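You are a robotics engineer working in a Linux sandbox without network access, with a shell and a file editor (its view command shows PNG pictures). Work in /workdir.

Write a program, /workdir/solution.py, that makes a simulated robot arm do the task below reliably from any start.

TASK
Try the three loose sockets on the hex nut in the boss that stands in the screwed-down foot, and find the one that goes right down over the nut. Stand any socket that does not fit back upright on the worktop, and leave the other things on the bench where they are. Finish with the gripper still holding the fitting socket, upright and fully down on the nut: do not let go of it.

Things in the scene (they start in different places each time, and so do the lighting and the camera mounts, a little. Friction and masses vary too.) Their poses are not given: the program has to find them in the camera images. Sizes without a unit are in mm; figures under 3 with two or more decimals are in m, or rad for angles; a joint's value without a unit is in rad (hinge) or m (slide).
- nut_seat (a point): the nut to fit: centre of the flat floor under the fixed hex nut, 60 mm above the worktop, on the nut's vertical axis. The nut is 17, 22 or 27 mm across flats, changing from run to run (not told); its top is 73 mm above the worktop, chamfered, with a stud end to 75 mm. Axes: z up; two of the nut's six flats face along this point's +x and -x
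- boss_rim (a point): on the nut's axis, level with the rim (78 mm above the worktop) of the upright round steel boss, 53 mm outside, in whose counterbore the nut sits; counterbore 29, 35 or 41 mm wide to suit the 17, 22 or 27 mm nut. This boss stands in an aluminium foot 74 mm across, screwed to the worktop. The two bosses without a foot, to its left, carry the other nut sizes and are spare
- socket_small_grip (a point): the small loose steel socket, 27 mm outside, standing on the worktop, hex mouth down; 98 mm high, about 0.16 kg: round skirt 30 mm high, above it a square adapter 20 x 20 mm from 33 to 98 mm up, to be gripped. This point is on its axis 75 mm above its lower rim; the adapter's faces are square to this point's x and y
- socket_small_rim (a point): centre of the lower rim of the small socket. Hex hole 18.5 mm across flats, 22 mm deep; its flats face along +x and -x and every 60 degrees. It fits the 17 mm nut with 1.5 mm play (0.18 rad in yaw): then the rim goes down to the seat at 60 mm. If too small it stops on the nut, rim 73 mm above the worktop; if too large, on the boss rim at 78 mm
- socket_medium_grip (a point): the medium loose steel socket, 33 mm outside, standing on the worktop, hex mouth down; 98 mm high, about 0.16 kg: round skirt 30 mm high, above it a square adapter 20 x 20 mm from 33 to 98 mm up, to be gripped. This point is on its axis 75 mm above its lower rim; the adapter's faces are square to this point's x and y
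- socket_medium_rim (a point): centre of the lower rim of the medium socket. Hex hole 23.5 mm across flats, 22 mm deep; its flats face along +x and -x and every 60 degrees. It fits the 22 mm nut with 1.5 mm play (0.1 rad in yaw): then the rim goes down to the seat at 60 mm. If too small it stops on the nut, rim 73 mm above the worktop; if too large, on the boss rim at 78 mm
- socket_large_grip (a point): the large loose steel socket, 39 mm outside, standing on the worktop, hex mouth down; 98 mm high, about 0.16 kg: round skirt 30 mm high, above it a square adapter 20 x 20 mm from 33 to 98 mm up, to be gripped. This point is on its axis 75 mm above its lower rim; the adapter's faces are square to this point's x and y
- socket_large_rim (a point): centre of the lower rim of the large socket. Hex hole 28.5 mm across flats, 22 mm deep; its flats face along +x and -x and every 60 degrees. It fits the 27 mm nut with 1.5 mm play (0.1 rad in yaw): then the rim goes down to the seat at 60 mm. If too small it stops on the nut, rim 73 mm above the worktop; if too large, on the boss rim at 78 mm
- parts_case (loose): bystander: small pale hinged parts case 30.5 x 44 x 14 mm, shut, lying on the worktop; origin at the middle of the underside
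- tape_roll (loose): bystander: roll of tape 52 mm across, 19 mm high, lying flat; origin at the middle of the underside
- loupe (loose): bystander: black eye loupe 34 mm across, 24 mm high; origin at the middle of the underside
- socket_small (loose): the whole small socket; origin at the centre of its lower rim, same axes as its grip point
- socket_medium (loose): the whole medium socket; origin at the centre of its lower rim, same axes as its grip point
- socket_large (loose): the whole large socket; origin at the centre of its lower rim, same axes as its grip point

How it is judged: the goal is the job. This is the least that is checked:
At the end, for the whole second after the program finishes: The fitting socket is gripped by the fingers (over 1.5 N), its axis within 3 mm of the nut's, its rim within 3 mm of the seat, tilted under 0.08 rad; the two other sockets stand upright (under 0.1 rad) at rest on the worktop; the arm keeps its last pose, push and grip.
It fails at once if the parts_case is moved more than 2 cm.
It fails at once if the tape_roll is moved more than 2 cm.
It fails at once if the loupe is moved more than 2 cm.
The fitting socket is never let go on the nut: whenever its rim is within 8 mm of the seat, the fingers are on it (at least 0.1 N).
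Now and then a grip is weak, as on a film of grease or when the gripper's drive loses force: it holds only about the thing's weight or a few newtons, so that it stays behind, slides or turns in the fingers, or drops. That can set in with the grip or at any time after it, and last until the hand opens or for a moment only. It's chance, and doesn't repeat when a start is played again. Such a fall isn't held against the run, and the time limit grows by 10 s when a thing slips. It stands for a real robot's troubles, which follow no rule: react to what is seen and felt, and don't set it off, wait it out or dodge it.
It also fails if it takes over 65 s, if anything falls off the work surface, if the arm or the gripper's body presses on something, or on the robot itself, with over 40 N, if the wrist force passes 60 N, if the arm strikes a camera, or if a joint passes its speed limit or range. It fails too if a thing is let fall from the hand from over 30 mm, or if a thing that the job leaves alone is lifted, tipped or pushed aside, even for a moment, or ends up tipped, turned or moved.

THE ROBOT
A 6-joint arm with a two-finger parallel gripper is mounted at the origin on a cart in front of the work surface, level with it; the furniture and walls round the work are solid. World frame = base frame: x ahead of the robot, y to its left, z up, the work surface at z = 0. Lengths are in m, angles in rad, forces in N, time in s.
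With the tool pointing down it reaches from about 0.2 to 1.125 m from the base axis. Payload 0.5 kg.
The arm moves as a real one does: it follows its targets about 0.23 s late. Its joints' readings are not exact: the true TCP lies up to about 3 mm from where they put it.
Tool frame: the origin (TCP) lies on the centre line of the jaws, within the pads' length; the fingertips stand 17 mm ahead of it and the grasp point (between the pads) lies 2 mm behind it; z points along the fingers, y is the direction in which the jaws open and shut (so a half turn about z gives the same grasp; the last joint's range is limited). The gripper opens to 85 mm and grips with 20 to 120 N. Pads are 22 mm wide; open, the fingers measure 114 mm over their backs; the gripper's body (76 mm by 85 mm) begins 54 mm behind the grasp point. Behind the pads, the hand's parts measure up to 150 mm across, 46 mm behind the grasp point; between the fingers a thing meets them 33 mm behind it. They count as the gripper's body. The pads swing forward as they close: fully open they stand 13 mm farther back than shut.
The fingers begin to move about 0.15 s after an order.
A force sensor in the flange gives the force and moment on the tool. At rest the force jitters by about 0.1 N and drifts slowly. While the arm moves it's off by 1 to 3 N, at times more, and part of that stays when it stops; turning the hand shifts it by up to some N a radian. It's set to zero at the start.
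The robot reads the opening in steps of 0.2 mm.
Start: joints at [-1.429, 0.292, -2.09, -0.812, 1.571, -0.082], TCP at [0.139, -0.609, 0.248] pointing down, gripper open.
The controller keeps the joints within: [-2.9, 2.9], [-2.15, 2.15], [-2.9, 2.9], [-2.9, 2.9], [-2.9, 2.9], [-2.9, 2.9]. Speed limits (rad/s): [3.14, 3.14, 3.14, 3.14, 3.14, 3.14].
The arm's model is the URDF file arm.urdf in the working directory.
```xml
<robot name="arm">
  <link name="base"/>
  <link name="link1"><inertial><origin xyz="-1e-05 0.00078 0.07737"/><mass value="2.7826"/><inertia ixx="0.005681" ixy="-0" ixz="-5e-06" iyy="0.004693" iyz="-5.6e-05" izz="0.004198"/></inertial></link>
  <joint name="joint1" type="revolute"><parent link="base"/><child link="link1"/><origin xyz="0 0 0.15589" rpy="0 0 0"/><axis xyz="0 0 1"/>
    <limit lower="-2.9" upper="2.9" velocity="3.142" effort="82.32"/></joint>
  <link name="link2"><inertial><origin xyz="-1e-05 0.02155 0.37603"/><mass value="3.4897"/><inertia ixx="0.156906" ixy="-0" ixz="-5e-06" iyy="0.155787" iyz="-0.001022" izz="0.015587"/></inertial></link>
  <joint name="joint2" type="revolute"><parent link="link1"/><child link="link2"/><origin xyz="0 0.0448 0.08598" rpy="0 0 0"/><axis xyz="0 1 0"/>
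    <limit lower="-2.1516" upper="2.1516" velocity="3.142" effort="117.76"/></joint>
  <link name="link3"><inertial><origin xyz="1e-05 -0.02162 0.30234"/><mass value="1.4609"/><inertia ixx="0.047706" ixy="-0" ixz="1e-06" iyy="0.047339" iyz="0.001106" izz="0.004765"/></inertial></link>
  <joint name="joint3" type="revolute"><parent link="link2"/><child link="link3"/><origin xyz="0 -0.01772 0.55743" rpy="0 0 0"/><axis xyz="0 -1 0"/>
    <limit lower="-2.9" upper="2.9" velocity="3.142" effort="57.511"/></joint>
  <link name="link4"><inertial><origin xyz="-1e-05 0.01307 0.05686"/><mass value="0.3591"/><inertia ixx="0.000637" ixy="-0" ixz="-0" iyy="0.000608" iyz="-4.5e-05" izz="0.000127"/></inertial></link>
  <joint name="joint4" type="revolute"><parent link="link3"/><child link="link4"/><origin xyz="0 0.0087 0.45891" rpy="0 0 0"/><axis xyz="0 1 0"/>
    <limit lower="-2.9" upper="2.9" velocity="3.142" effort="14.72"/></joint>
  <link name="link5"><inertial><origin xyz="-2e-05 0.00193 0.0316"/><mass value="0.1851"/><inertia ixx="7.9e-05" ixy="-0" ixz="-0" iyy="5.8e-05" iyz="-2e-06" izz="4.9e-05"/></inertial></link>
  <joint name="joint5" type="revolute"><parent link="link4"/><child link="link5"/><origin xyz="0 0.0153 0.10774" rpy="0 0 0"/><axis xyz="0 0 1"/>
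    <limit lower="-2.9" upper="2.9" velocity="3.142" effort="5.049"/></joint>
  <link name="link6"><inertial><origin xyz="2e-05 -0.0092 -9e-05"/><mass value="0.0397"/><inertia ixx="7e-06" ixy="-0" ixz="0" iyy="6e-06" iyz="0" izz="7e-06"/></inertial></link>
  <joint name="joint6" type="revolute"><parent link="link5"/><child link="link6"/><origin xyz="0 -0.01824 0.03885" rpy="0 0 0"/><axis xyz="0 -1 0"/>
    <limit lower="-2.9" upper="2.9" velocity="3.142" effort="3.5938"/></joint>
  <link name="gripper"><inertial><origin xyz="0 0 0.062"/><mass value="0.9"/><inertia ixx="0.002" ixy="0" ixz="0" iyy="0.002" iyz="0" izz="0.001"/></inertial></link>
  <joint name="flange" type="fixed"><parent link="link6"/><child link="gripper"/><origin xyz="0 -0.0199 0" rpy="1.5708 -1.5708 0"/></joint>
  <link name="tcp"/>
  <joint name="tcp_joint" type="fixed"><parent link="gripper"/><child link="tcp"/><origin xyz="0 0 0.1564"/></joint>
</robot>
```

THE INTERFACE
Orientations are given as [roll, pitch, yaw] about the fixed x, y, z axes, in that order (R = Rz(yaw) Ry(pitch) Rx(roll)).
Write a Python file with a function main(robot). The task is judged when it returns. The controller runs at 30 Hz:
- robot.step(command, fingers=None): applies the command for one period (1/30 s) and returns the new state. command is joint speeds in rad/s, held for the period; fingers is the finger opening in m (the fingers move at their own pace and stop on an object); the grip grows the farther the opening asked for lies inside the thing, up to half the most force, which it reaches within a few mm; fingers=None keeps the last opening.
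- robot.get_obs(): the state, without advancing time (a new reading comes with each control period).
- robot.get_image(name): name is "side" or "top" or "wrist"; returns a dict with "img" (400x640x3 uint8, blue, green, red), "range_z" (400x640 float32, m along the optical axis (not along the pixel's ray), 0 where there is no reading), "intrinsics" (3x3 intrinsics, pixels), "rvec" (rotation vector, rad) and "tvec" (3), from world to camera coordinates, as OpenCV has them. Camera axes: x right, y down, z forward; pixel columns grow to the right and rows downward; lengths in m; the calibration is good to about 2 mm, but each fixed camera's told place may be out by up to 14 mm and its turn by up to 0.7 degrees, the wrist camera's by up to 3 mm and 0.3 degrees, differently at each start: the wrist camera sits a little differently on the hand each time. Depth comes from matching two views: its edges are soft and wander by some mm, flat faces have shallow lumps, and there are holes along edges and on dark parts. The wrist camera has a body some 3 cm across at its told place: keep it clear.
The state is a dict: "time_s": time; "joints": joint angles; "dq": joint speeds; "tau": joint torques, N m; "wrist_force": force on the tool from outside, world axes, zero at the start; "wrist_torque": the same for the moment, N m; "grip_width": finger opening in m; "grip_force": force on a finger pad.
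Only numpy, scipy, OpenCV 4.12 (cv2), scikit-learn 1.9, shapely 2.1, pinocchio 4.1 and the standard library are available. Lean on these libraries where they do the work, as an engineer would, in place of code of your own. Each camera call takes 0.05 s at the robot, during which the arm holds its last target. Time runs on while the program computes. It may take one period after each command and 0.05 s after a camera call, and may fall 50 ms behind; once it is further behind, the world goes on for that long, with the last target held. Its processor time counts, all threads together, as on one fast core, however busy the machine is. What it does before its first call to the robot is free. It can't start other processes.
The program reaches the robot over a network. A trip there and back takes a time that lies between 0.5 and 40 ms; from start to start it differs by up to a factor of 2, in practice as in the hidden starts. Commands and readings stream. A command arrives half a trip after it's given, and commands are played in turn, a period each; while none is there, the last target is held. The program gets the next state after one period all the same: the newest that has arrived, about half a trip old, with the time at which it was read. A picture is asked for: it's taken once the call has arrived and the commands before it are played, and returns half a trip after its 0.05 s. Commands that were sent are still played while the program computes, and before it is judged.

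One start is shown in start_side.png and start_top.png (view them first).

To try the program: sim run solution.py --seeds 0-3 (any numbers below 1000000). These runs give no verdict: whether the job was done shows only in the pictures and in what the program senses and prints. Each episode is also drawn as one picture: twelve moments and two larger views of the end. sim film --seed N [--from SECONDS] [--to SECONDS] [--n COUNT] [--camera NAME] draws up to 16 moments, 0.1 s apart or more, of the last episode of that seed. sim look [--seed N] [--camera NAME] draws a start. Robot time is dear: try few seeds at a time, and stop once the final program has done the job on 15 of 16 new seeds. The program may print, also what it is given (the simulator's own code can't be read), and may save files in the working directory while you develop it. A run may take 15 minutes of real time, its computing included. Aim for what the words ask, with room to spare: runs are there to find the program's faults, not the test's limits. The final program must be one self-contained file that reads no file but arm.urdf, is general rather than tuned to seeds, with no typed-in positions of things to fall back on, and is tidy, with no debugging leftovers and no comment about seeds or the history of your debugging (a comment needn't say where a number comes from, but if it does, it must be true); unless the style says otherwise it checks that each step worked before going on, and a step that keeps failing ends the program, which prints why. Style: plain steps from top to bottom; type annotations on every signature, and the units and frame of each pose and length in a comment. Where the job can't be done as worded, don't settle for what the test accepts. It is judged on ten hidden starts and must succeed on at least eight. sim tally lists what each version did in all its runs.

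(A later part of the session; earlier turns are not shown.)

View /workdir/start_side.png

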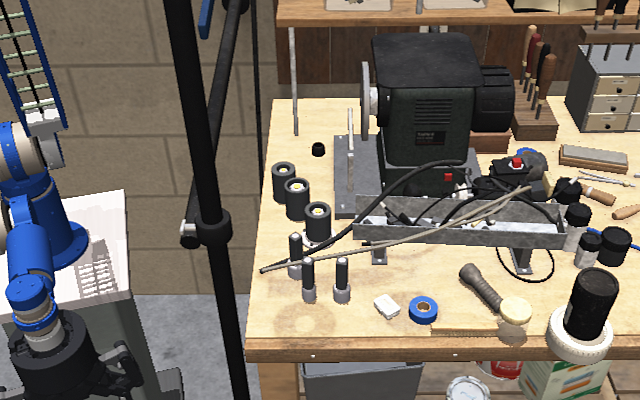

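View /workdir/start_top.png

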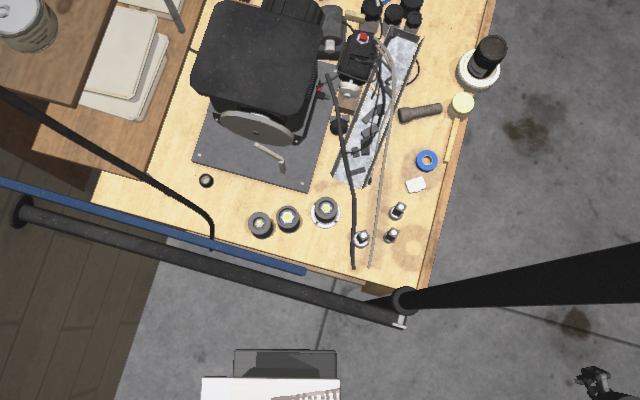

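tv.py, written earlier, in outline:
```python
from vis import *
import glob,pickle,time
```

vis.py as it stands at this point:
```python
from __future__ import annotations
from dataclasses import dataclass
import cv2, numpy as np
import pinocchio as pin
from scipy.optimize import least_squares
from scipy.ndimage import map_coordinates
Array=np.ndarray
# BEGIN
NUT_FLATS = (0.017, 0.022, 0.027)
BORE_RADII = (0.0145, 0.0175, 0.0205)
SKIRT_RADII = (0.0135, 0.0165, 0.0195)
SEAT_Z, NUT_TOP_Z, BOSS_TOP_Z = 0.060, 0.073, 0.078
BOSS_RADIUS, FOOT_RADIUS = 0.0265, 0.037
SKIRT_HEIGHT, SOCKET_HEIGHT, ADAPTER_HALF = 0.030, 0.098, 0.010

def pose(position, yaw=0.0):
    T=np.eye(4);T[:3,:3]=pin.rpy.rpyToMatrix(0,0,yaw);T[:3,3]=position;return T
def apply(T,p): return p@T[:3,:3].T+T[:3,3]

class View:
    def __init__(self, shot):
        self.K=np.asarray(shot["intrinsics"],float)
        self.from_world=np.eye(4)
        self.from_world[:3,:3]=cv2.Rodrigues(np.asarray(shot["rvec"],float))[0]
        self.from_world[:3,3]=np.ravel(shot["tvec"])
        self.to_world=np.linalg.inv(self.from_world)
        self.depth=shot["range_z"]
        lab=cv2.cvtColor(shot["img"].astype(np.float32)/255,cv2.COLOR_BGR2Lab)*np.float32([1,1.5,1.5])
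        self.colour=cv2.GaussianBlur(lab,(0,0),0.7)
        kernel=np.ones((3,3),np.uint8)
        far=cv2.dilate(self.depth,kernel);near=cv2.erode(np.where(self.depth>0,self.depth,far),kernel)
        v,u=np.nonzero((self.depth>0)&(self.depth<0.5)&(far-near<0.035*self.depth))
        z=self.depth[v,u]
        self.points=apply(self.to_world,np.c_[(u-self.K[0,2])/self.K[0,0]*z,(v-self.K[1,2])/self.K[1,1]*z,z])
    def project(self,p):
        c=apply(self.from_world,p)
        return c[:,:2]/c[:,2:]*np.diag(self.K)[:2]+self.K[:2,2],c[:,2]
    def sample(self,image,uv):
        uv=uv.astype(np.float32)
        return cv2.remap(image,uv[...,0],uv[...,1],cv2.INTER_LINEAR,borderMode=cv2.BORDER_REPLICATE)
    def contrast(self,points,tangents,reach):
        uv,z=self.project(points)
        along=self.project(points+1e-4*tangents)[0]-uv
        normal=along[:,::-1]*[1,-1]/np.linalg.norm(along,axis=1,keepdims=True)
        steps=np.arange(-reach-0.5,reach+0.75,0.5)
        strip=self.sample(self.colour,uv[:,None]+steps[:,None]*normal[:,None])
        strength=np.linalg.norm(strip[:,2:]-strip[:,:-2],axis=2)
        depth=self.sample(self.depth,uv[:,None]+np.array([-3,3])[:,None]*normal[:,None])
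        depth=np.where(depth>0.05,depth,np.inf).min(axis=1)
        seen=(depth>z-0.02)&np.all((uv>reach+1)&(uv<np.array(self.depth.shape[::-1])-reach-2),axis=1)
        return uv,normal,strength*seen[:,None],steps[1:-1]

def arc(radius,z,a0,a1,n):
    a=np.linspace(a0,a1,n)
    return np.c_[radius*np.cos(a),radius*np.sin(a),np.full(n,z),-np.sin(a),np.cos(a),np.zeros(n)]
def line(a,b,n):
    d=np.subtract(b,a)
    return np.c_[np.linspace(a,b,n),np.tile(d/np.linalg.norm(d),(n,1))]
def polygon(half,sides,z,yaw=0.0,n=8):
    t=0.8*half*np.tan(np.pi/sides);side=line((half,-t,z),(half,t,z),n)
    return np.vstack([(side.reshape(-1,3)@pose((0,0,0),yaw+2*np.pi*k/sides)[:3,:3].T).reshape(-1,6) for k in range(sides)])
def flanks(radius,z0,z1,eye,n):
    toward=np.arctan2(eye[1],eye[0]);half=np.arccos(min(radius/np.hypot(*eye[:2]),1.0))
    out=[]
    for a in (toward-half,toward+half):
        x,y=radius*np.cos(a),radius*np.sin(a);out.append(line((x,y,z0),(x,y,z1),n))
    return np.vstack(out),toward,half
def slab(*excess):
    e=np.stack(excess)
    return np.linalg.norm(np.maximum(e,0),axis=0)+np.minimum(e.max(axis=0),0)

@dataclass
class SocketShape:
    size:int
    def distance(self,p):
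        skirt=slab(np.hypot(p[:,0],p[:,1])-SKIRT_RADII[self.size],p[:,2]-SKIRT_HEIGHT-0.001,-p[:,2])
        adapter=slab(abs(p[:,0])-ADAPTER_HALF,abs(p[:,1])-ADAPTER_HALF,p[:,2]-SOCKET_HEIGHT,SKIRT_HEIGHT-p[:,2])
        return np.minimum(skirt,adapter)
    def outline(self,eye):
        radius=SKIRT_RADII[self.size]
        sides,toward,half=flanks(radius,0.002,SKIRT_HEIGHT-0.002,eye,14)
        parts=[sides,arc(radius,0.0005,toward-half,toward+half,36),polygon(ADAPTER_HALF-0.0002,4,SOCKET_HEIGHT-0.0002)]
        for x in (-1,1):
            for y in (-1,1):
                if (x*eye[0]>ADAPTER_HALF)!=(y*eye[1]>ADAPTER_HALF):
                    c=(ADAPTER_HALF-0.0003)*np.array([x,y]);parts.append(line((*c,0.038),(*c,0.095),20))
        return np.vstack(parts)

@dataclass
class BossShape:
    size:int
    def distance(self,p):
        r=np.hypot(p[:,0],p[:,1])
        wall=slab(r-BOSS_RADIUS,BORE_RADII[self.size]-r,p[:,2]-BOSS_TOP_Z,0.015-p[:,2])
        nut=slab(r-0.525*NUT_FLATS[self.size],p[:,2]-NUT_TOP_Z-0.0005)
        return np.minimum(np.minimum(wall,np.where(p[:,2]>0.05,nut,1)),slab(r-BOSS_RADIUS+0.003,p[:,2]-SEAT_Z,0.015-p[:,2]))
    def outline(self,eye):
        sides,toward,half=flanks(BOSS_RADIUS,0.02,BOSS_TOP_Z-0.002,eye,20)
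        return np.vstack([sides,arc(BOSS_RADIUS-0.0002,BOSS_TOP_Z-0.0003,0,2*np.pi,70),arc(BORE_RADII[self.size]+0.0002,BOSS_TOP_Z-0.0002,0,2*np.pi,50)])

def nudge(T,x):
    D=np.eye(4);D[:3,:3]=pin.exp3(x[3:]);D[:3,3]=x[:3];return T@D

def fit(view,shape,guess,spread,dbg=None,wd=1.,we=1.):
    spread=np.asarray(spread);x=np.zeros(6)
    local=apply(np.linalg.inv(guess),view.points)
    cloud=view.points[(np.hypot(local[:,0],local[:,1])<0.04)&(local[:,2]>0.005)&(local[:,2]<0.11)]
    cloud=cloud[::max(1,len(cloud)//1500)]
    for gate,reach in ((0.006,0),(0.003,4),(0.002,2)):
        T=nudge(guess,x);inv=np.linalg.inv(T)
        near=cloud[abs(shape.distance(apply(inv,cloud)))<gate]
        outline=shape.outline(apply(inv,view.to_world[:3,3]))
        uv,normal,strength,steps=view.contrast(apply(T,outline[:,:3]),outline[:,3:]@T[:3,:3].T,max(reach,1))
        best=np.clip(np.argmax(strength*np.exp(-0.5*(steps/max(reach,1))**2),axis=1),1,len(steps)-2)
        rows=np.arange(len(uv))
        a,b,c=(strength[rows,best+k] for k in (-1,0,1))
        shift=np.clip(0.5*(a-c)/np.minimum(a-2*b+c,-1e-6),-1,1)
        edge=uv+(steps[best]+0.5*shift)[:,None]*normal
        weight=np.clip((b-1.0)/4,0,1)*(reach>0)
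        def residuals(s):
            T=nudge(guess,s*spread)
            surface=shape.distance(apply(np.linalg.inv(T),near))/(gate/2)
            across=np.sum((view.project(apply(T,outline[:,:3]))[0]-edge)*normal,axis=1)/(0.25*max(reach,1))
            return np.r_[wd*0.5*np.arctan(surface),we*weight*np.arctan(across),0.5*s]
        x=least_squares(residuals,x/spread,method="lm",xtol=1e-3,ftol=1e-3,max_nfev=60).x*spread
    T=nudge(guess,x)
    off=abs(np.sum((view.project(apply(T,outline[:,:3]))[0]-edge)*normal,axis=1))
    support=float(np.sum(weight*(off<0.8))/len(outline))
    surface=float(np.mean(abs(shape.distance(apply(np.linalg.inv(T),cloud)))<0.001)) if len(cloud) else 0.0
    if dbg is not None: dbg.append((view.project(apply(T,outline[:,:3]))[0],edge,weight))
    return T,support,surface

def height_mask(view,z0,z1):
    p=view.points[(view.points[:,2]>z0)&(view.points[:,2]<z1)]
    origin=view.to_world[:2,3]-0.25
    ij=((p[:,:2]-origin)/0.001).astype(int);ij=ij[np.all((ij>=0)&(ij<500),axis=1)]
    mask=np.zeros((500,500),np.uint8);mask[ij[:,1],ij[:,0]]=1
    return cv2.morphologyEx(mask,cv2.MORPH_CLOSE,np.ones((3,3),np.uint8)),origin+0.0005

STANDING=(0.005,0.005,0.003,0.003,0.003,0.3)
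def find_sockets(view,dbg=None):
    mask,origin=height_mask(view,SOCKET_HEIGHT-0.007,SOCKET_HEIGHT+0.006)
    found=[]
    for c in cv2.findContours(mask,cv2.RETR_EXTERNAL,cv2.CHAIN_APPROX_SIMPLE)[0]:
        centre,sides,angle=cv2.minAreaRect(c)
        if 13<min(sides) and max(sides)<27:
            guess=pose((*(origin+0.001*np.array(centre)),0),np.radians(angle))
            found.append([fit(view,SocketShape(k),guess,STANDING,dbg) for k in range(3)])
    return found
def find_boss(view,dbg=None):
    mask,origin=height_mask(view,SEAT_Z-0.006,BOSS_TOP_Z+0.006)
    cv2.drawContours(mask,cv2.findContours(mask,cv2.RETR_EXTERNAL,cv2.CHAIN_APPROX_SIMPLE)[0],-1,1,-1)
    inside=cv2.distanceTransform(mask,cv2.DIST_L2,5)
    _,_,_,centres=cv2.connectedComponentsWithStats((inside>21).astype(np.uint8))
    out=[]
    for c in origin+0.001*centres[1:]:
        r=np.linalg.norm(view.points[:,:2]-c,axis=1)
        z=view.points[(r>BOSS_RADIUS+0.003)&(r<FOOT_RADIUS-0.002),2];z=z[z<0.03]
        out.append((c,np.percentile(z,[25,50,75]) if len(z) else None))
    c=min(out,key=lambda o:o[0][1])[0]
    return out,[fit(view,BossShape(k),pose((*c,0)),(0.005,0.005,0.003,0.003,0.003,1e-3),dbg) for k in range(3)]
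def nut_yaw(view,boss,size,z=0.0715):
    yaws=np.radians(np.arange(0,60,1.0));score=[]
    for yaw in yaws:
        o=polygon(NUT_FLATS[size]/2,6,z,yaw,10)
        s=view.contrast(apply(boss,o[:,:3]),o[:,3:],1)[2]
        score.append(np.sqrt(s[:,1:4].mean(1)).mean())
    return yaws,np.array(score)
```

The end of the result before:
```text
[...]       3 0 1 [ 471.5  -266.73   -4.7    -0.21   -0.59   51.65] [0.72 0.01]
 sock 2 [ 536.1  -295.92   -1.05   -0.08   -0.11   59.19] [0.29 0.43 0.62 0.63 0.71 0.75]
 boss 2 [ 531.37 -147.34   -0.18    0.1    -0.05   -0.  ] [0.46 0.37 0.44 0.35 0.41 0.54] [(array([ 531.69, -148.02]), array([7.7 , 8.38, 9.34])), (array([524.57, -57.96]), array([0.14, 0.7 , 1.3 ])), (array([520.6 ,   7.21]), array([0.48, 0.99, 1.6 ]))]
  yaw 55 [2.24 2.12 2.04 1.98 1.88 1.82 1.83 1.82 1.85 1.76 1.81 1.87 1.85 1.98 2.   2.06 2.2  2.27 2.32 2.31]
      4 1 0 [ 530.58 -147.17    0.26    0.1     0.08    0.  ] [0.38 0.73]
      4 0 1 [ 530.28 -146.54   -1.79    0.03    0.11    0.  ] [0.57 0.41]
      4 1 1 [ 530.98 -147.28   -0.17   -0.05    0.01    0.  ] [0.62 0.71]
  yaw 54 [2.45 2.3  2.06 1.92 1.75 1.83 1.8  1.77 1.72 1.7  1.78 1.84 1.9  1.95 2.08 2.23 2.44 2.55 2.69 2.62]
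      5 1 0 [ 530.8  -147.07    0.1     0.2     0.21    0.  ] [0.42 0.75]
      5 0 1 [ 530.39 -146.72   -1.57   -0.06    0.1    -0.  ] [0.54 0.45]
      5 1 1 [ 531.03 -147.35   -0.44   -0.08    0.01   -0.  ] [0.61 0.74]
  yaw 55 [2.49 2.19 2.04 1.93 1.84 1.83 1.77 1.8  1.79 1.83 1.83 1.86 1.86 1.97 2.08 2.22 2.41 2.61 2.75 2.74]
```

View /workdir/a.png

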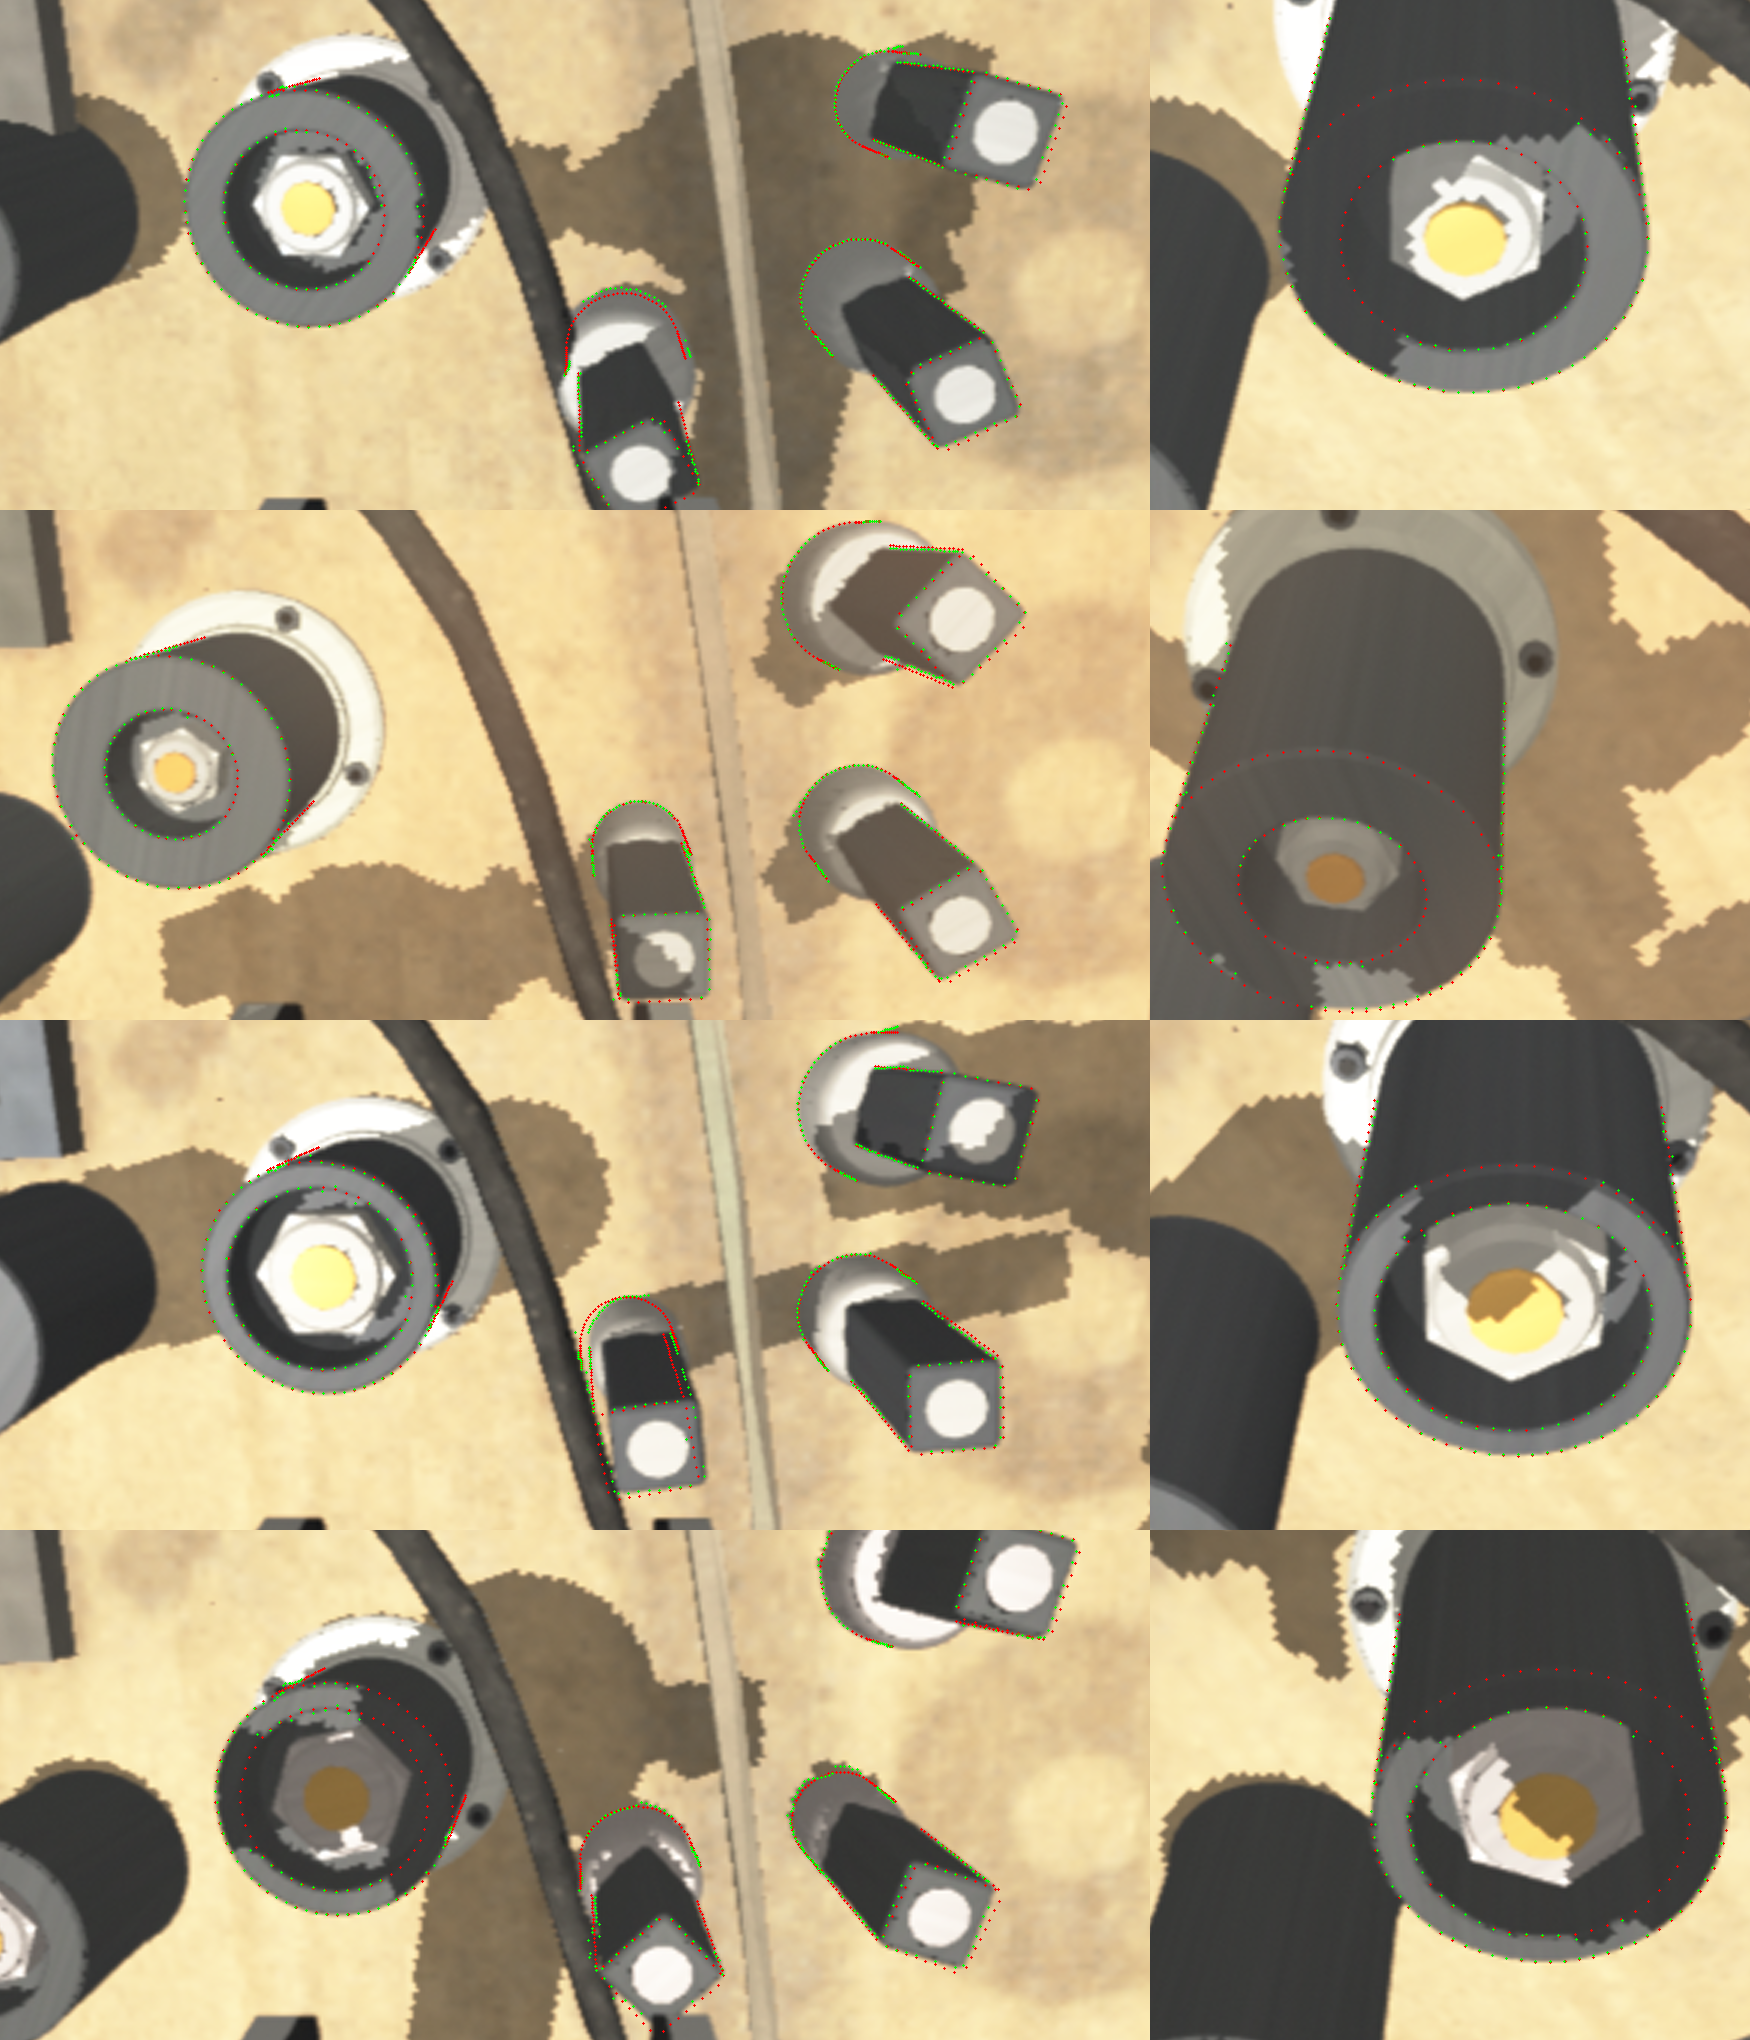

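```bash
cd /workdir; cat > t2.py <<'E'
from tv import *
ims=[]
for f in sorted(glob.glob('d/s[0-9]*.pkl')):
    S=pickle.load(open(f,'rb'))[0];print(f)
    v=View(S[1]['wrist']);so=find_sockets(v)
    for s in so:
        c=s[1][0][:2,3];p=v.points[(v.points[:,2]>.012)&(v.points[:,2]<.036)][:,:2]-c
        r=np.linalg.norm(p,axis=1);e=v.to_world[:2,3]-c;a=np.angle((p[:,0]+1j*p[:,1])/(e[0]+1j*e[1]))
        R=[np.percentile(r[(abs(a-b)<.2)&(r<.024)],80) for b in np.linspace(-1.4,1.4,9) if ((abs(a-b)<.2)&(r<.024)).sum()>2]
        print(c,np.array(R)*1e3,np.median(R)*1e3)
    s=[s for s in so if s[1][0][0,3]<.49 and s[1][0][1,3]<-.24][0];k=np.argmax([x[1]+x[2] for x in s])
    v=View(S[3]['wrist']);g=[];r=fit(v,SocketShape(k),s[k][0],STANDING,g,1,0)
    ims.append(draw(S[3]['wrist'],g,7)[30*7:235*7,275*7:345*7])
    # raw profile over boss flank
    im=S[5]['wrist']['img'];print(im[100,235:262,1],im[100,350:380,1])
cv2.imwrite('a.png',np.hstack(ims))
E
python3 t2.py
```

View /workdir/a.png

```text
d/s654.pkl
[ 0.47 -0.2 ] [16.82 15.87 16.33 16.83 16.45 17.2  21.18 20.91 18.74] 16.82944934454441
[ 0.47 -0.27] [14.78 15.73 15.93 15.98 16.53 17.1  15.96 14.4  14.04] 15.931761296624911
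[ 0.52 -0.29] [15.69 15.77 15.91 15.7  14.79 13.7 ] 15.69652945565684
[132 130 129 126 125 126 124 118  97  72  68  67  68  68  69  68  70  71  70  69  69  68  68  69  69  69  68] [133 131 131 131 131 130 131 130 131 131 131 130 124 109 110 168 221 226 225 225 224 225 225 226 227 228 229 230 229 227]
d/s758.pkl
[ 0.48 -0.2 ] [15.87 15.57 13.71 12.46 11.7  22.75 22.64 21.88] 15.718093782861706
[ 0.46 -0.27] [15.12 15.79 17.12 17.21 17.91 16.48 15.82 15.81 13.96] 15.821158456903163
[ 0.53 -0.28] [16.95 17.62 17.45 17.26 16.97 17.34 16.69 15.88 15.31] 16.969172693238253
[87 86 85 86 87 87 87 86 86 85 85 85 85 84 83 84 84 84 85 85 84 83 84 84 85 84 83] [136 136 135 135 135 136 136 135 135 134 134 134 133 133 132 132 133 132 133 134 135 135 136 136 135 134 135 134 136 137]
d/s797.pkl
[ 0.48 -0.2 ] [16.35 16.02 15.34 14.42 12.86 22.92 21.5  18.95] 16.18316214783364
[ 0.47 -0.27] [14.61 15.64 16.92 16.07 15.96 16.   15.16 13.11 13.91] 15.637303410169594
[ 0.53 -0.29] [17.59 17.97 18.6  18.53 19.11 18.97 18.59 17.46 17.44] 18.526850194486006
[126 127 126 126 124 123 122 122 121 121 122 124 125 125 125 125 126 127 126 127 127 127 126 126 125 125 124] [126 118 117 127 130 131 131 131 131 130 130 130 129 130 131 132 127 110  92  86  84  74  60  57  56  61 109 183 224 225]
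d/s90.pkl
[ 0.48 -0.21] [14.07 14.86 16.46 17.3  17.16 16.04 16.48 21.86 21.96] 16.476909149392476
[ 0.47 -0.27] [13.21 14.43 14.05 14.86 15.05 14.01 12.38] 14.053374952232064
[ 0.54 -0.3 ] [16.41 17.78 18.9  18.72 18.9  18.76 18.11 17.21 17.11] 18.112228329608453
[237 237 236 235 235 234 234 235 237 239 239 238 236 237 237 238 238 238 238 238 238 237 236 235 234 234 234] [113 112 112 111 111 112 113 112 111 100  76  60  59  58  58  56  56  56  56  57  56  58  59  59  58  58  56  57  57  56]
```

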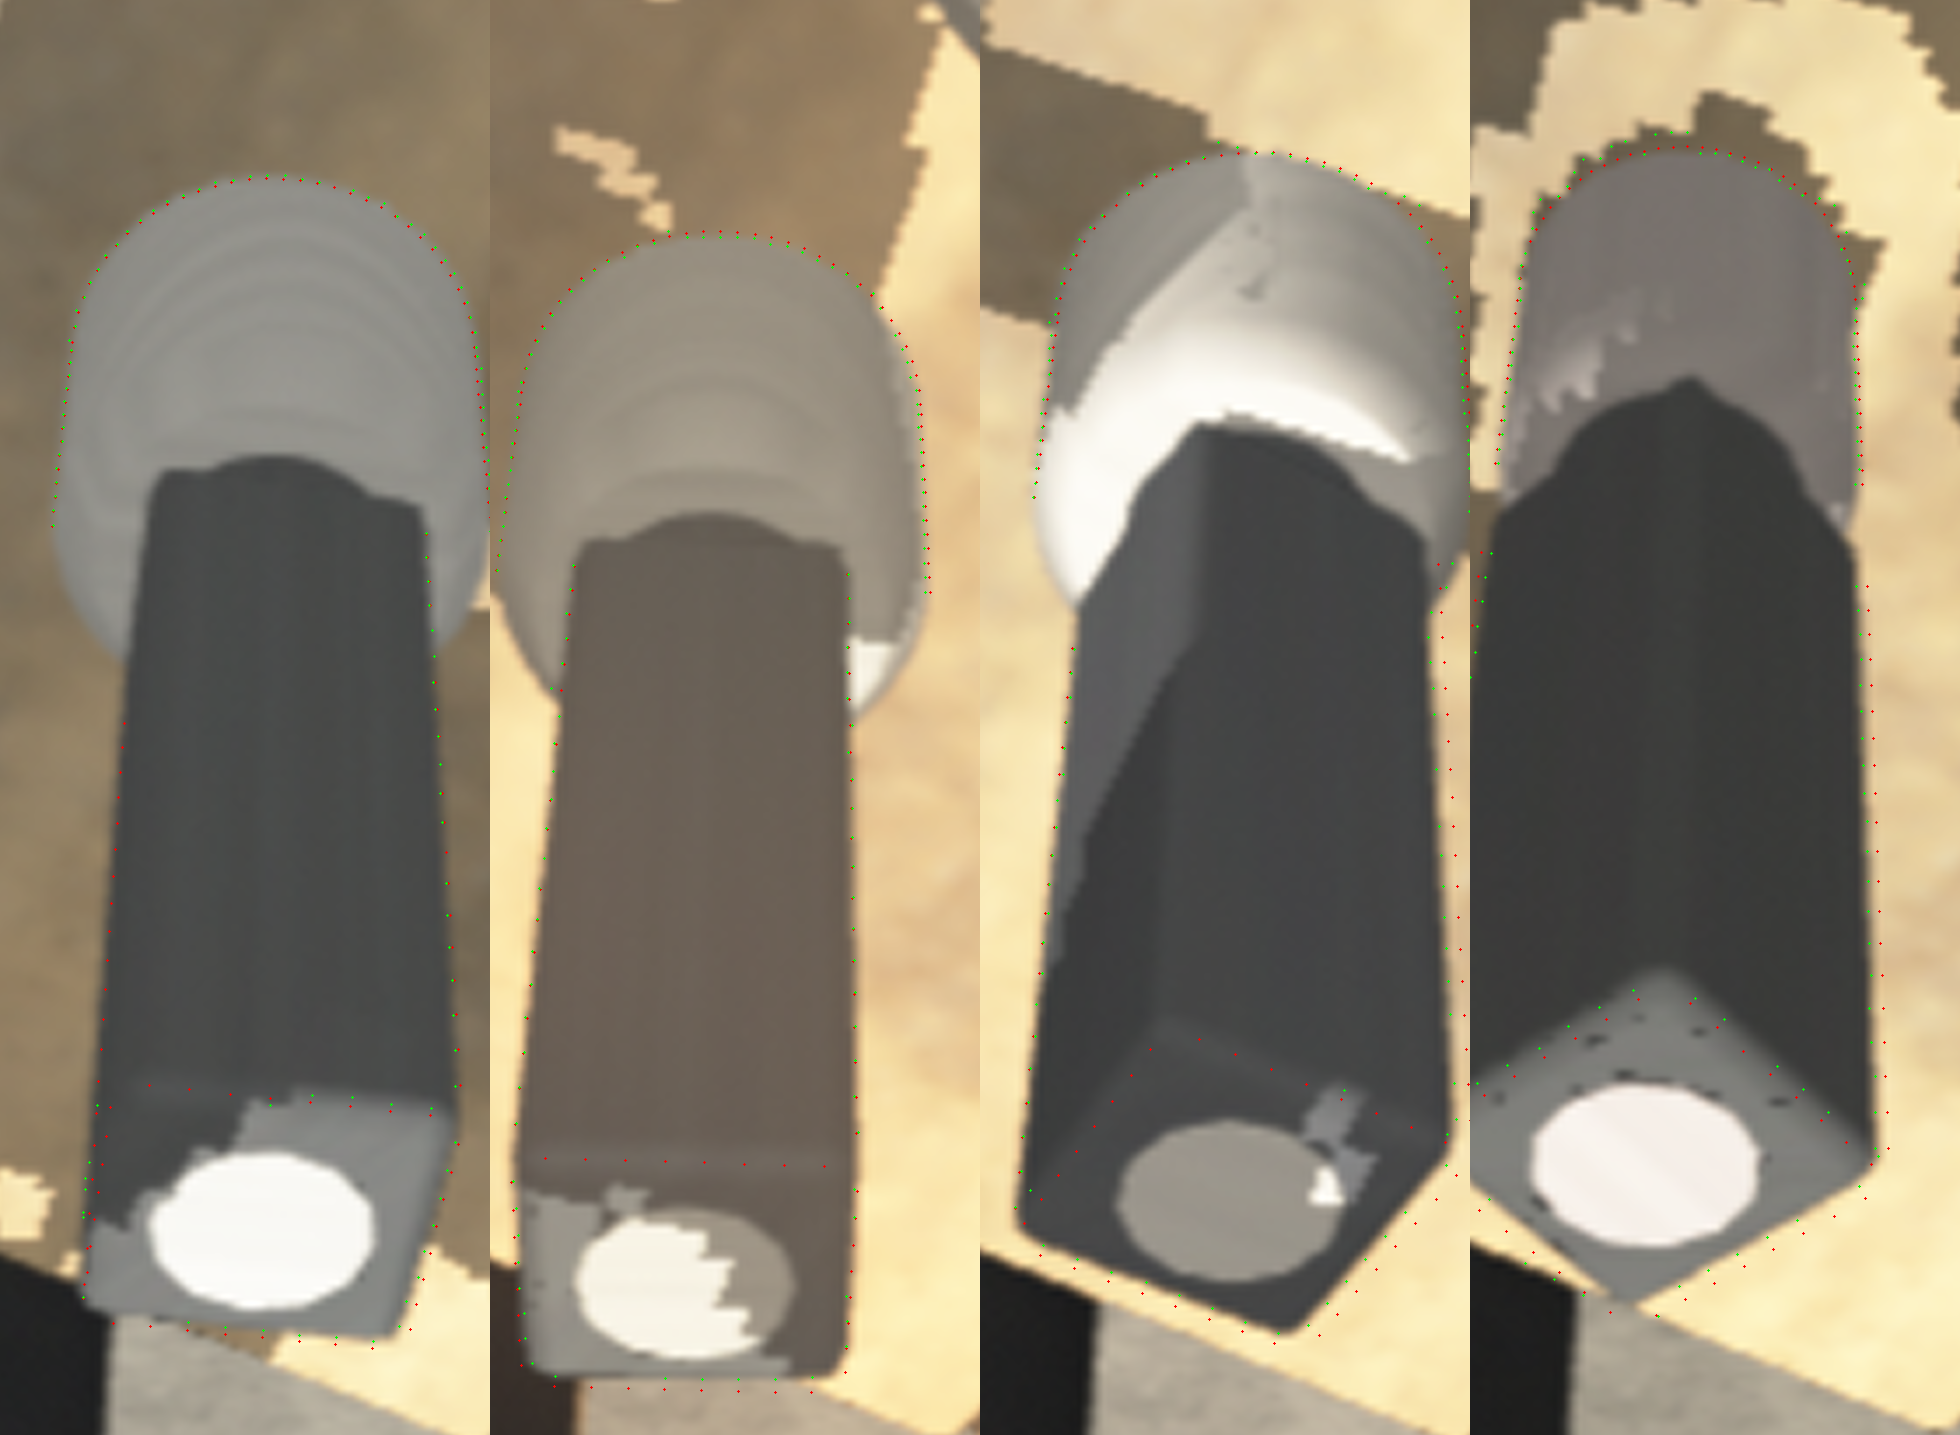

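```bash
cd /workdir; python3 - <<'E'
s=open('vis.py').read()
a=s.index("        parts=[sides,arc(radius,0.0005");b=s.index("@dataclass\nclass BossShape")
s=s[:a]+'''        parts=[sides,arc(radius-0.0001,0.0003,toward-half,toward+half,36),polygon(ADAPTER_HALF-0.0005,4,SOCKET_HEIGHT-0.0005,0,6),arc(0.007,SOCKET_HEIGHT,0,2*np.pi,20)]
        corners=(ADAPTER_HALF-0.0015)*np.array([[1,1],[1,-1],[-1,1],[-1,-1]])
        left=np.array([-eye[1],eye[0]])/np.hypot(*eye[:2])
        bearing=corners@left/np.linalg.norm(corners-eye[:2],axis=1)
        for c in (corners[bearing.argmax()]+0.0015*left,corners[bearing.argmin()]-0.0015*left):
            parts.append(line((*c,0.038),(*c,0.095),20))
        return np.vstack(parts)

'''+s[b:]
s=s.replace("adapter=slab(abs(p[:,0])-ADAPTER_HALF,abs(p[:,1])-ADAPTER_HALF,p[:,2]-SOCKET_HEIGHT,SKIRT_HEIGHT-p[:,2])","adapter=slab(abs(p[:,0])-ADAPTER_HALF+.0015,abs(p[:,1])-ADAPTER_HALF+.0015,p[:,2]-SOCKET_HEIGHT+.0015,SKIRT_HEIGHT-p[:,2])-.0015")
s=s.replace('''        self.colour=cv2.GaussianBlur(lab,(0,0),0.7)''','''        self.colour=cv2.GaussianBlur(lab,(0,0),0.7) if not LIN else cv2.GaussianBlur((shot["img"].astype(np.float32)/255)**LIN,(0,0),0.7)''').replace("# BEGIN","import os\nLIN=float(os.environ.get('LIN',0))")
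s=s.replace("        depth=self.sample(self.depth","""        if LIN:
            mid=strip.mean(axis=2)+0.02
            from scipy.ndimage import uniform_filter1d
            strength=strength*30/uniform_filter1d(mid,9,axis=1,mode='nearest').mean(axis=1,keepdims=True)**.6
        depth=self.sample(self.depth""")
open('vis.py','w').write(s)
E
cat > t3.py <<'E'
from tv import *
for f in sorted(glob.glob('d/s[0-9]*.pkl')):
    S=pickle.load(open(f,'rb'))[0];print(f)
    V=[View(s['wrist']) for s in S];so=find_sockets(V[1]);o,b=find_boss(V[1])
    for s in so:
        R=[[fit(V[j],SocketShape(k),s[1][0],STANDING) for k in range(3)] for j in (1,2,3)]
        print(d(s[1][0])[:2],*[np.array([x[1:] for x in r]).T.ravel() for r in R])
        if s[1][0][0,3]<.49 and s[1][0][1,3]<-.24:
          k=np.argmax([x[1]+x[2] for x in R[2]])
          for j in (2,3): print('     ',*[d(fit(V[j],SocketShape(k),R[2][k][0],STANDING,None,wd,we)[0]) for wd,we in ((1,0),(0,1),(1,1))])
    k=np.argmax([x[1]+x[2] for x in b])
    for j in (4,5): print('  boss',*[d(fit(V[j],BossShape(k),b[k][0],(0.005,0.005,0.003,0.003,0.003,1e-3),None,wd,we)[0]) for wd,we in ((1,0),(0,1),(1,1))])
E
python3 t3.py; LIN=2.2 python3 t3.py
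```

```text
d/s654.pkl
[ 473.74 -200.64] [0.32 0.41 0.36 0.45 0.53 0.52] [0.36 0.45 0.53 0.5  0.55 0.69] [0.31 0.31 0.56 0.57 0.58 0.71]
[ 468.79 -270.02] [0.4  0.77 0.38 0.68 0.74 0.68] [0.54 0.8  0.37 0.65 0.79 0.65] [0.43 0.73 0.23 0.64 0.81 0.65]
      [ 469.4  -272.38   -0.37    0.31    0.51    7.27] [ 469.83 -271.95    0.13    0.14    0.57   10.24] [ 469.47 -272.08   -0.51    0.2     0.43    9.1 ]
      [ 469.72 -272.01   -0.08    0.19    0.53    8.37] [ 470.43 -272.05    0.64    0.17    0.58    9.3 ] [ 470.03 -272.13   -0.16    0.23    0.3     8.81]
[ 519.2 -292.9] [0.49 0.55 0.21 0.77 0.75 0.71] [0.57 0.34 0.3  0.77 0.62 0.62] [0.47 0.36 0.31 0.81 0.77 0.77]
  boss [ 546.08 -144.55   -0.38   -0.06   -0.36    0.  ] [ 545.67 -144.38   -1.06   -0.01   -0.11    0.  ] [ 546.14 -144.66   -0.47   -0.07   -0.31    0.  ]
  boss [ 545.69 -144.58   -0.2     0.11   -0.07    0.  ] [ 545.35 -144.34   -1.15   -0.      0.06    0.  ] [ 545.62 -144.75   -0.5    -0.06    0.09   -0.  ]
d/s758.pkl
[ 476.38 -202.58] [0.53 0.18 0.25 0.43 0.4  0.39] [0.72 0.26 0.13 0.59 0.48 0.46] [0.72 0.24 0.16 0.68 0.57 0.51]
[ 464.8  -268.25] [0.32 0.57 0.22 0.68 0.77 0.72] [0.46 0.73 0.26 0.67 0.81 0.64] [0.43 0.81 0.3  0.64 0.84 0.69]
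      [ 464.01 -270.39    0.34    0.42    0.73   14.72] [ 463.79 -270.07   -0.01    0.01    0.79   16.97] [ 463.88 -270.03    0.2     0.02    0.79   16.79]
      [ 464.62 -269.77    0.14    0.03    0.27   15.02] [ 463.71 -270.04   -1.18    0.15   -0.02   15.1 ] [ 464.34 -269.89    0.12    0.14    0.49   15.11]
[ 528.02 -281.13] [0.24 0.37 0.56 0.63 0.74 0.73] [0.28 0.28 0.36 0.79 0.85 0.85] [0.29 0.2  0.28 0.87 0.9  0.87]
  boss [ 543.92 -112.36    0.44    0.17    0.29   -0.  ] [ 543.72 -112.18   -1.22   -0.2     0.13    0.  ] [ 543.98 -112.36    0.32    0.15    0.25   -0.  ]
  boss [ 543.82 -112.69    0.23    0.06    0.44    0.  ] [ 544.   -112.2    -1.22   -0.27   -0.06    0.  ] [ 544.18 -112.51    0.13    0.06    0.17   -0.  ]
d/s797.pkl
[ 480.35 -202.8 ] [0.28 0.19 0.21 0.45 0.44 0.42] [0.69 0.39 0.22 0.6  0.48 0.45] [0.62 0.26 0.1  0.7  0.63 0.59]
[ 470.32 -269.61] [0.41 0.6  0.51 0.63 0.69 0.6 ] [0.4  0.64 0.33 0.64 0.82 0.63] [0.41 0.64 0.39 0.63 0.82 0.66]
      [ 471.62 -272.33   -0.12    0.18    0.33   77.57] [ 470.89 -272.31   -2.02   -0.04    0.28   83.81] [ 471.59 -272.     -0.27    0.27    0.07   78.58]
      [ 471.93 -271.99   -0.21    0.16    0.16   77.05] [ 471.41 -271.87   -1.32    0.02    0.27   82.04] [ 471.77 -271.74   -0.46    0.35    0.08   78.6 ]
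[ 526.14 -287.17] [0.42 0.5  0.7  0.57 0.68 0.75] [0.35 0.4  0.51 0.77 0.83 0.81] [0.3  0.37 0.41 0.84 0.86 0.85]
  boss [ 533.26 -143.24   -0.18   -0.11    0.21   -0.  ] [ 532.52 -142.99   -1.36   -0.16    0.83   -0.  ] [ 533.16 -143.32   -0.53   -0.18    0.56   -0.  ]
  boss [ 533.55 -143.26   -0.19   -0.12    0.26   -0.  ] [ 532.93 -143.03   -1.51   -0.44    0.58   -0.  ] [ 533.63 -143.38   -0.65   -0.39    0.38   -0.  ]
d/s90.pkl
[ 477.73 -206.04] [0.26 0.38 0.22 0.41 0.46 0.43] [0.35 0.59 0.23 0.53 0.65 0.52] [0.34 0.61 0.18 0.6  0.73 0.61]
[ 472.44 -265.55] [0.62 0.38 0.31 0.72 0.58 0.62] [0.54 0.28 0.21 0.8  0.66 0.66] [0.55 0.43 0.25 0.83 0.67 0.7 ]
      [ 473.35 -266.18    0.42    0.55    0.04   57.81] [ 474.37 -265.93   -0.39    0.02   -0.34   46.86] [ 473.39 -266.08    0.17    0.58    0.02   56.73]
      [ 473.9  -266.26    0.35    0.3     0.05   55.97] [ 472.36 -266.55   -2.71   -0.2    -0.41   54.2 ] [ 473.64 -266.2     0.02    0.58    0.14   55.92]
[ 536.22 -295.23] [0.26 0.34 0.53 0.63 0.71 0.75] [0.23 0.24 0.34 0.83 0.87 0.85] [0.24 0.22 0.25 0.88 0.9  0.88]
  boss [ 530.58 -147.17    0.26    0.1     0.08    0.  ] [ 530.28 -146.54   -1.79    0.03    0.11    0.  ] [ 530.98 -147.28   -0.17   -0.05    0.01    0.  ]
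  boss [ 530.8  -147.07    0.1     0.2     0.21    0.  ] [ 530.39 -146.72   -1.57   -0.06    0.1    -0.  ] [ 531.03 -147.35   -0.44   -0.08    0.01   -0.  ]
d/s654.pkl
[ 473.65 -200.48] [0.32 0.3  0.35 0.45 0.54 0.52] [0.4  0.41 0.52 0.52 0.56 0.69] [0.34 0.35 0.51 0.58 0.59 0.73]
[ 468.32 -270.07] [0.4  0.58 0.39 0.68 0.76 0.65] [0.46 0.76 0.38 0.65 0.8  0.64] [0.3  0.64 0.25 0.67 0.81 0.64]
      [ 469.39 -272.38   -0.36    0.31    0.52    7.04] [ 469.45 -272.05   -0.49    0.18    0.48    8.94] [ 469.39 -272.08   -0.48    0.19    0.48    8.49]
      [ 469.71 -272.     -0.02    0.16    0.55    8.59] [ 470.08 -272.13    0.05    0.22    0.34    8.1 ] [ 470.   -272.15   -0.09    0.23    0.34    8.01]
[ 519.36 -292.26] [0.42 0.52 0.18 0.77 0.75 0.71] [0.43 0.3  0.28 0.78 0.64 0.64] [0.4  0.35 0.34 0.81 0.78 0.78]
  boss [ 546.04 -144.62   -0.45   -0.1    -0.36    0.  ] [ 545.89 -144.71   -0.57   -0.18   -0.23    0.  ] [ 545.99 -144.71   -0.47   -0.15   -0.3     0.  ]
  boss [ 545.7  -144.63   -0.24    0.05   -0.09    0.  ] [ 545.71 -144.81   -0.46   -0.14   -0.05   -0.  ] [ 545.66 -144.72   -0.34   -0.01    0.03    0.  ]
d/s758.pkl
[ 476.64 -202.35] [0.47 0.17 0.26 0.43 0.4  0.39] [0.44 0.14 0.11 0.61 0.49 0.49] [0.48 0.13 0.08 0.67 0.57 0.54]
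[ 464.89 -268.32] [0.29 0.5  0.31 0.68 0.77 0.69] [0.46 0.63 0.37 0.67 0.82 0.63] [0.38 0.6  0.28 0.68 0.84 0.68]
      [ 464.03 -270.37    0.35    0.5     0.74   14.7 ] [ 463.79 -270.17   -0.14    0.      0.7    16.31] [ 463.93 -270.14    0.21   -0.03    0.79   16.12]
      [ 464.75 -269.85    0.2     0.19    0.17   15.11] [ 463.84 -270.05   -0.82    0.16    0.24   15.45] [ 464.57 -269.78    0.08    0.23    0.3    15.27]
[ 528.   -281.28] [0.25 0.28 0.57 0.63 0.74 0.72] [0.27 0.31 0.33 0.79 0.85 0.85] [0.25 0.31 0.34 0.87 0.9  0.87]
  boss [ 543.9  -112.36    0.38    0.11    0.34   -0.  ] [ 543.93 -112.56   -0.34   -0.21    0.15    0.  ] [ 543.98 -112.48    0.28    0.06    0.23   -0.  ]
  boss [ 543.77 -112.71    0.22    0.03    0.47   -0.  ] [ 544.24 -112.72   -0.65   -0.37   -0.11    0.  ] [ 544.18 -112.62    0.13   -0.01    0.13   -0.  ]
d/s797.pkl
[ 480.66 -202.07] [0.42 0.22 0.19 0.46 0.44 0.44] [0.5  0.17 0.12 0.6  0.49 0.48] [0.48 0.17 0.14 0.71 0.63 0.6 ]
[ 470.39 -270.68] [0.42 0.36 0.45 0.63 0.74 0.59] [0.38 0.59 0.41 0.69 0.82 0.64] [0.37 0.58 0.35 0.67 0.81 0.68]
      [ 471.65 -272.44   -0.11    0.15    0.4    77.1 ] [ 470.25 -272.53   -3.35   -0.25   -0.05   79.44] [ 471.58 -272.06   -0.23    0.24    0.16   78.72]
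      [ 471.98 -272.07   -0.29    0.07    0.23   76.91] [ 470.96 -271.88   -2.05   -0.16    0.02   79.01] [ 471.71 -271.75   -0.47    0.3     0.25   79.45]
[ 526.19 -287.01] [0.35 0.43 0.61 0.56 0.67 0.74] [0.35 0.4  0.5  0.77 0.83 0.82] [0.31 0.34 0.34 0.84 0.86 0.85]
  boss [ 533.07 -143.15   -0.13   -0.01    0.33   -0.  ] [ 532.93 -143.26   -0.62   -0.14    0.61   -0.  ] [ 532.97 -143.39   -0.35   -0.22    0.65   -0.  ]
  boss [ 533.52 -143.18   -0.24   -0.06    0.31   -0.  ] [ 533.3  -143.19   -0.94   -0.35    0.45   -0.  ] [ 533.43 -143.43   -0.53   -0.37    0.53   -0.  ]
d/s90.pkl
[ 477.72 -206.26] [0.33 0.4  0.26 0.41 0.46 0.43] [0.25 0.38 0.21 0.52 0.64 0.52] [0.21 0.39 0.22 0.64 0.74 0.62]
[ 471.8  -265.66] [0.61 0.44 0.36 0.72 0.59 0.62] [0.56 0.43 0.36 0.8  0.67 0.67] [0.62 0.55 0.39 0.83 0.68 0.7 ]
      [ 473.4  -266.24    0.42    0.48    0.06   57.76] [ 474.36 -265.94   -1.09   -0.21   -0.6    52.17] [ 473.45 -266.1     0.09    0.44    0.09   55.9 ]
      [ 473.96 -266.31    0.42    0.22    0.05   56.02] [ 474.48 -266.07   -1.44   -0.41   -0.86   51.72] [ 473.89 -266.18   -0.08    0.35    0.08   55.49]
[ 536.22 -295.33] [0.22 0.28 0.51 0.63 0.71 0.75] [0.24 0.25 0.29 0.84 0.87 0.85] [0.23 0.2  0.23 0.88 0.91 0.89]
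  boss [ 530.68 -147.18    0.18    0.11   -0.04    0.  ] [ 530.95 -147.12   -0.66   -0.15   -0.12   -0.  ] [ 531.15 -147.15   -0.11   -0.01   -0.14   -0.  ]
  boss [ 530.84 -147.05    0.06    0.2     0.19    0.  ] [ 531.   -147.24   -0.81   -0.21   -0.13   -0.  ] [ 531.13 -147.29   -0.32   -0.05   -0.04    0.  ]
```

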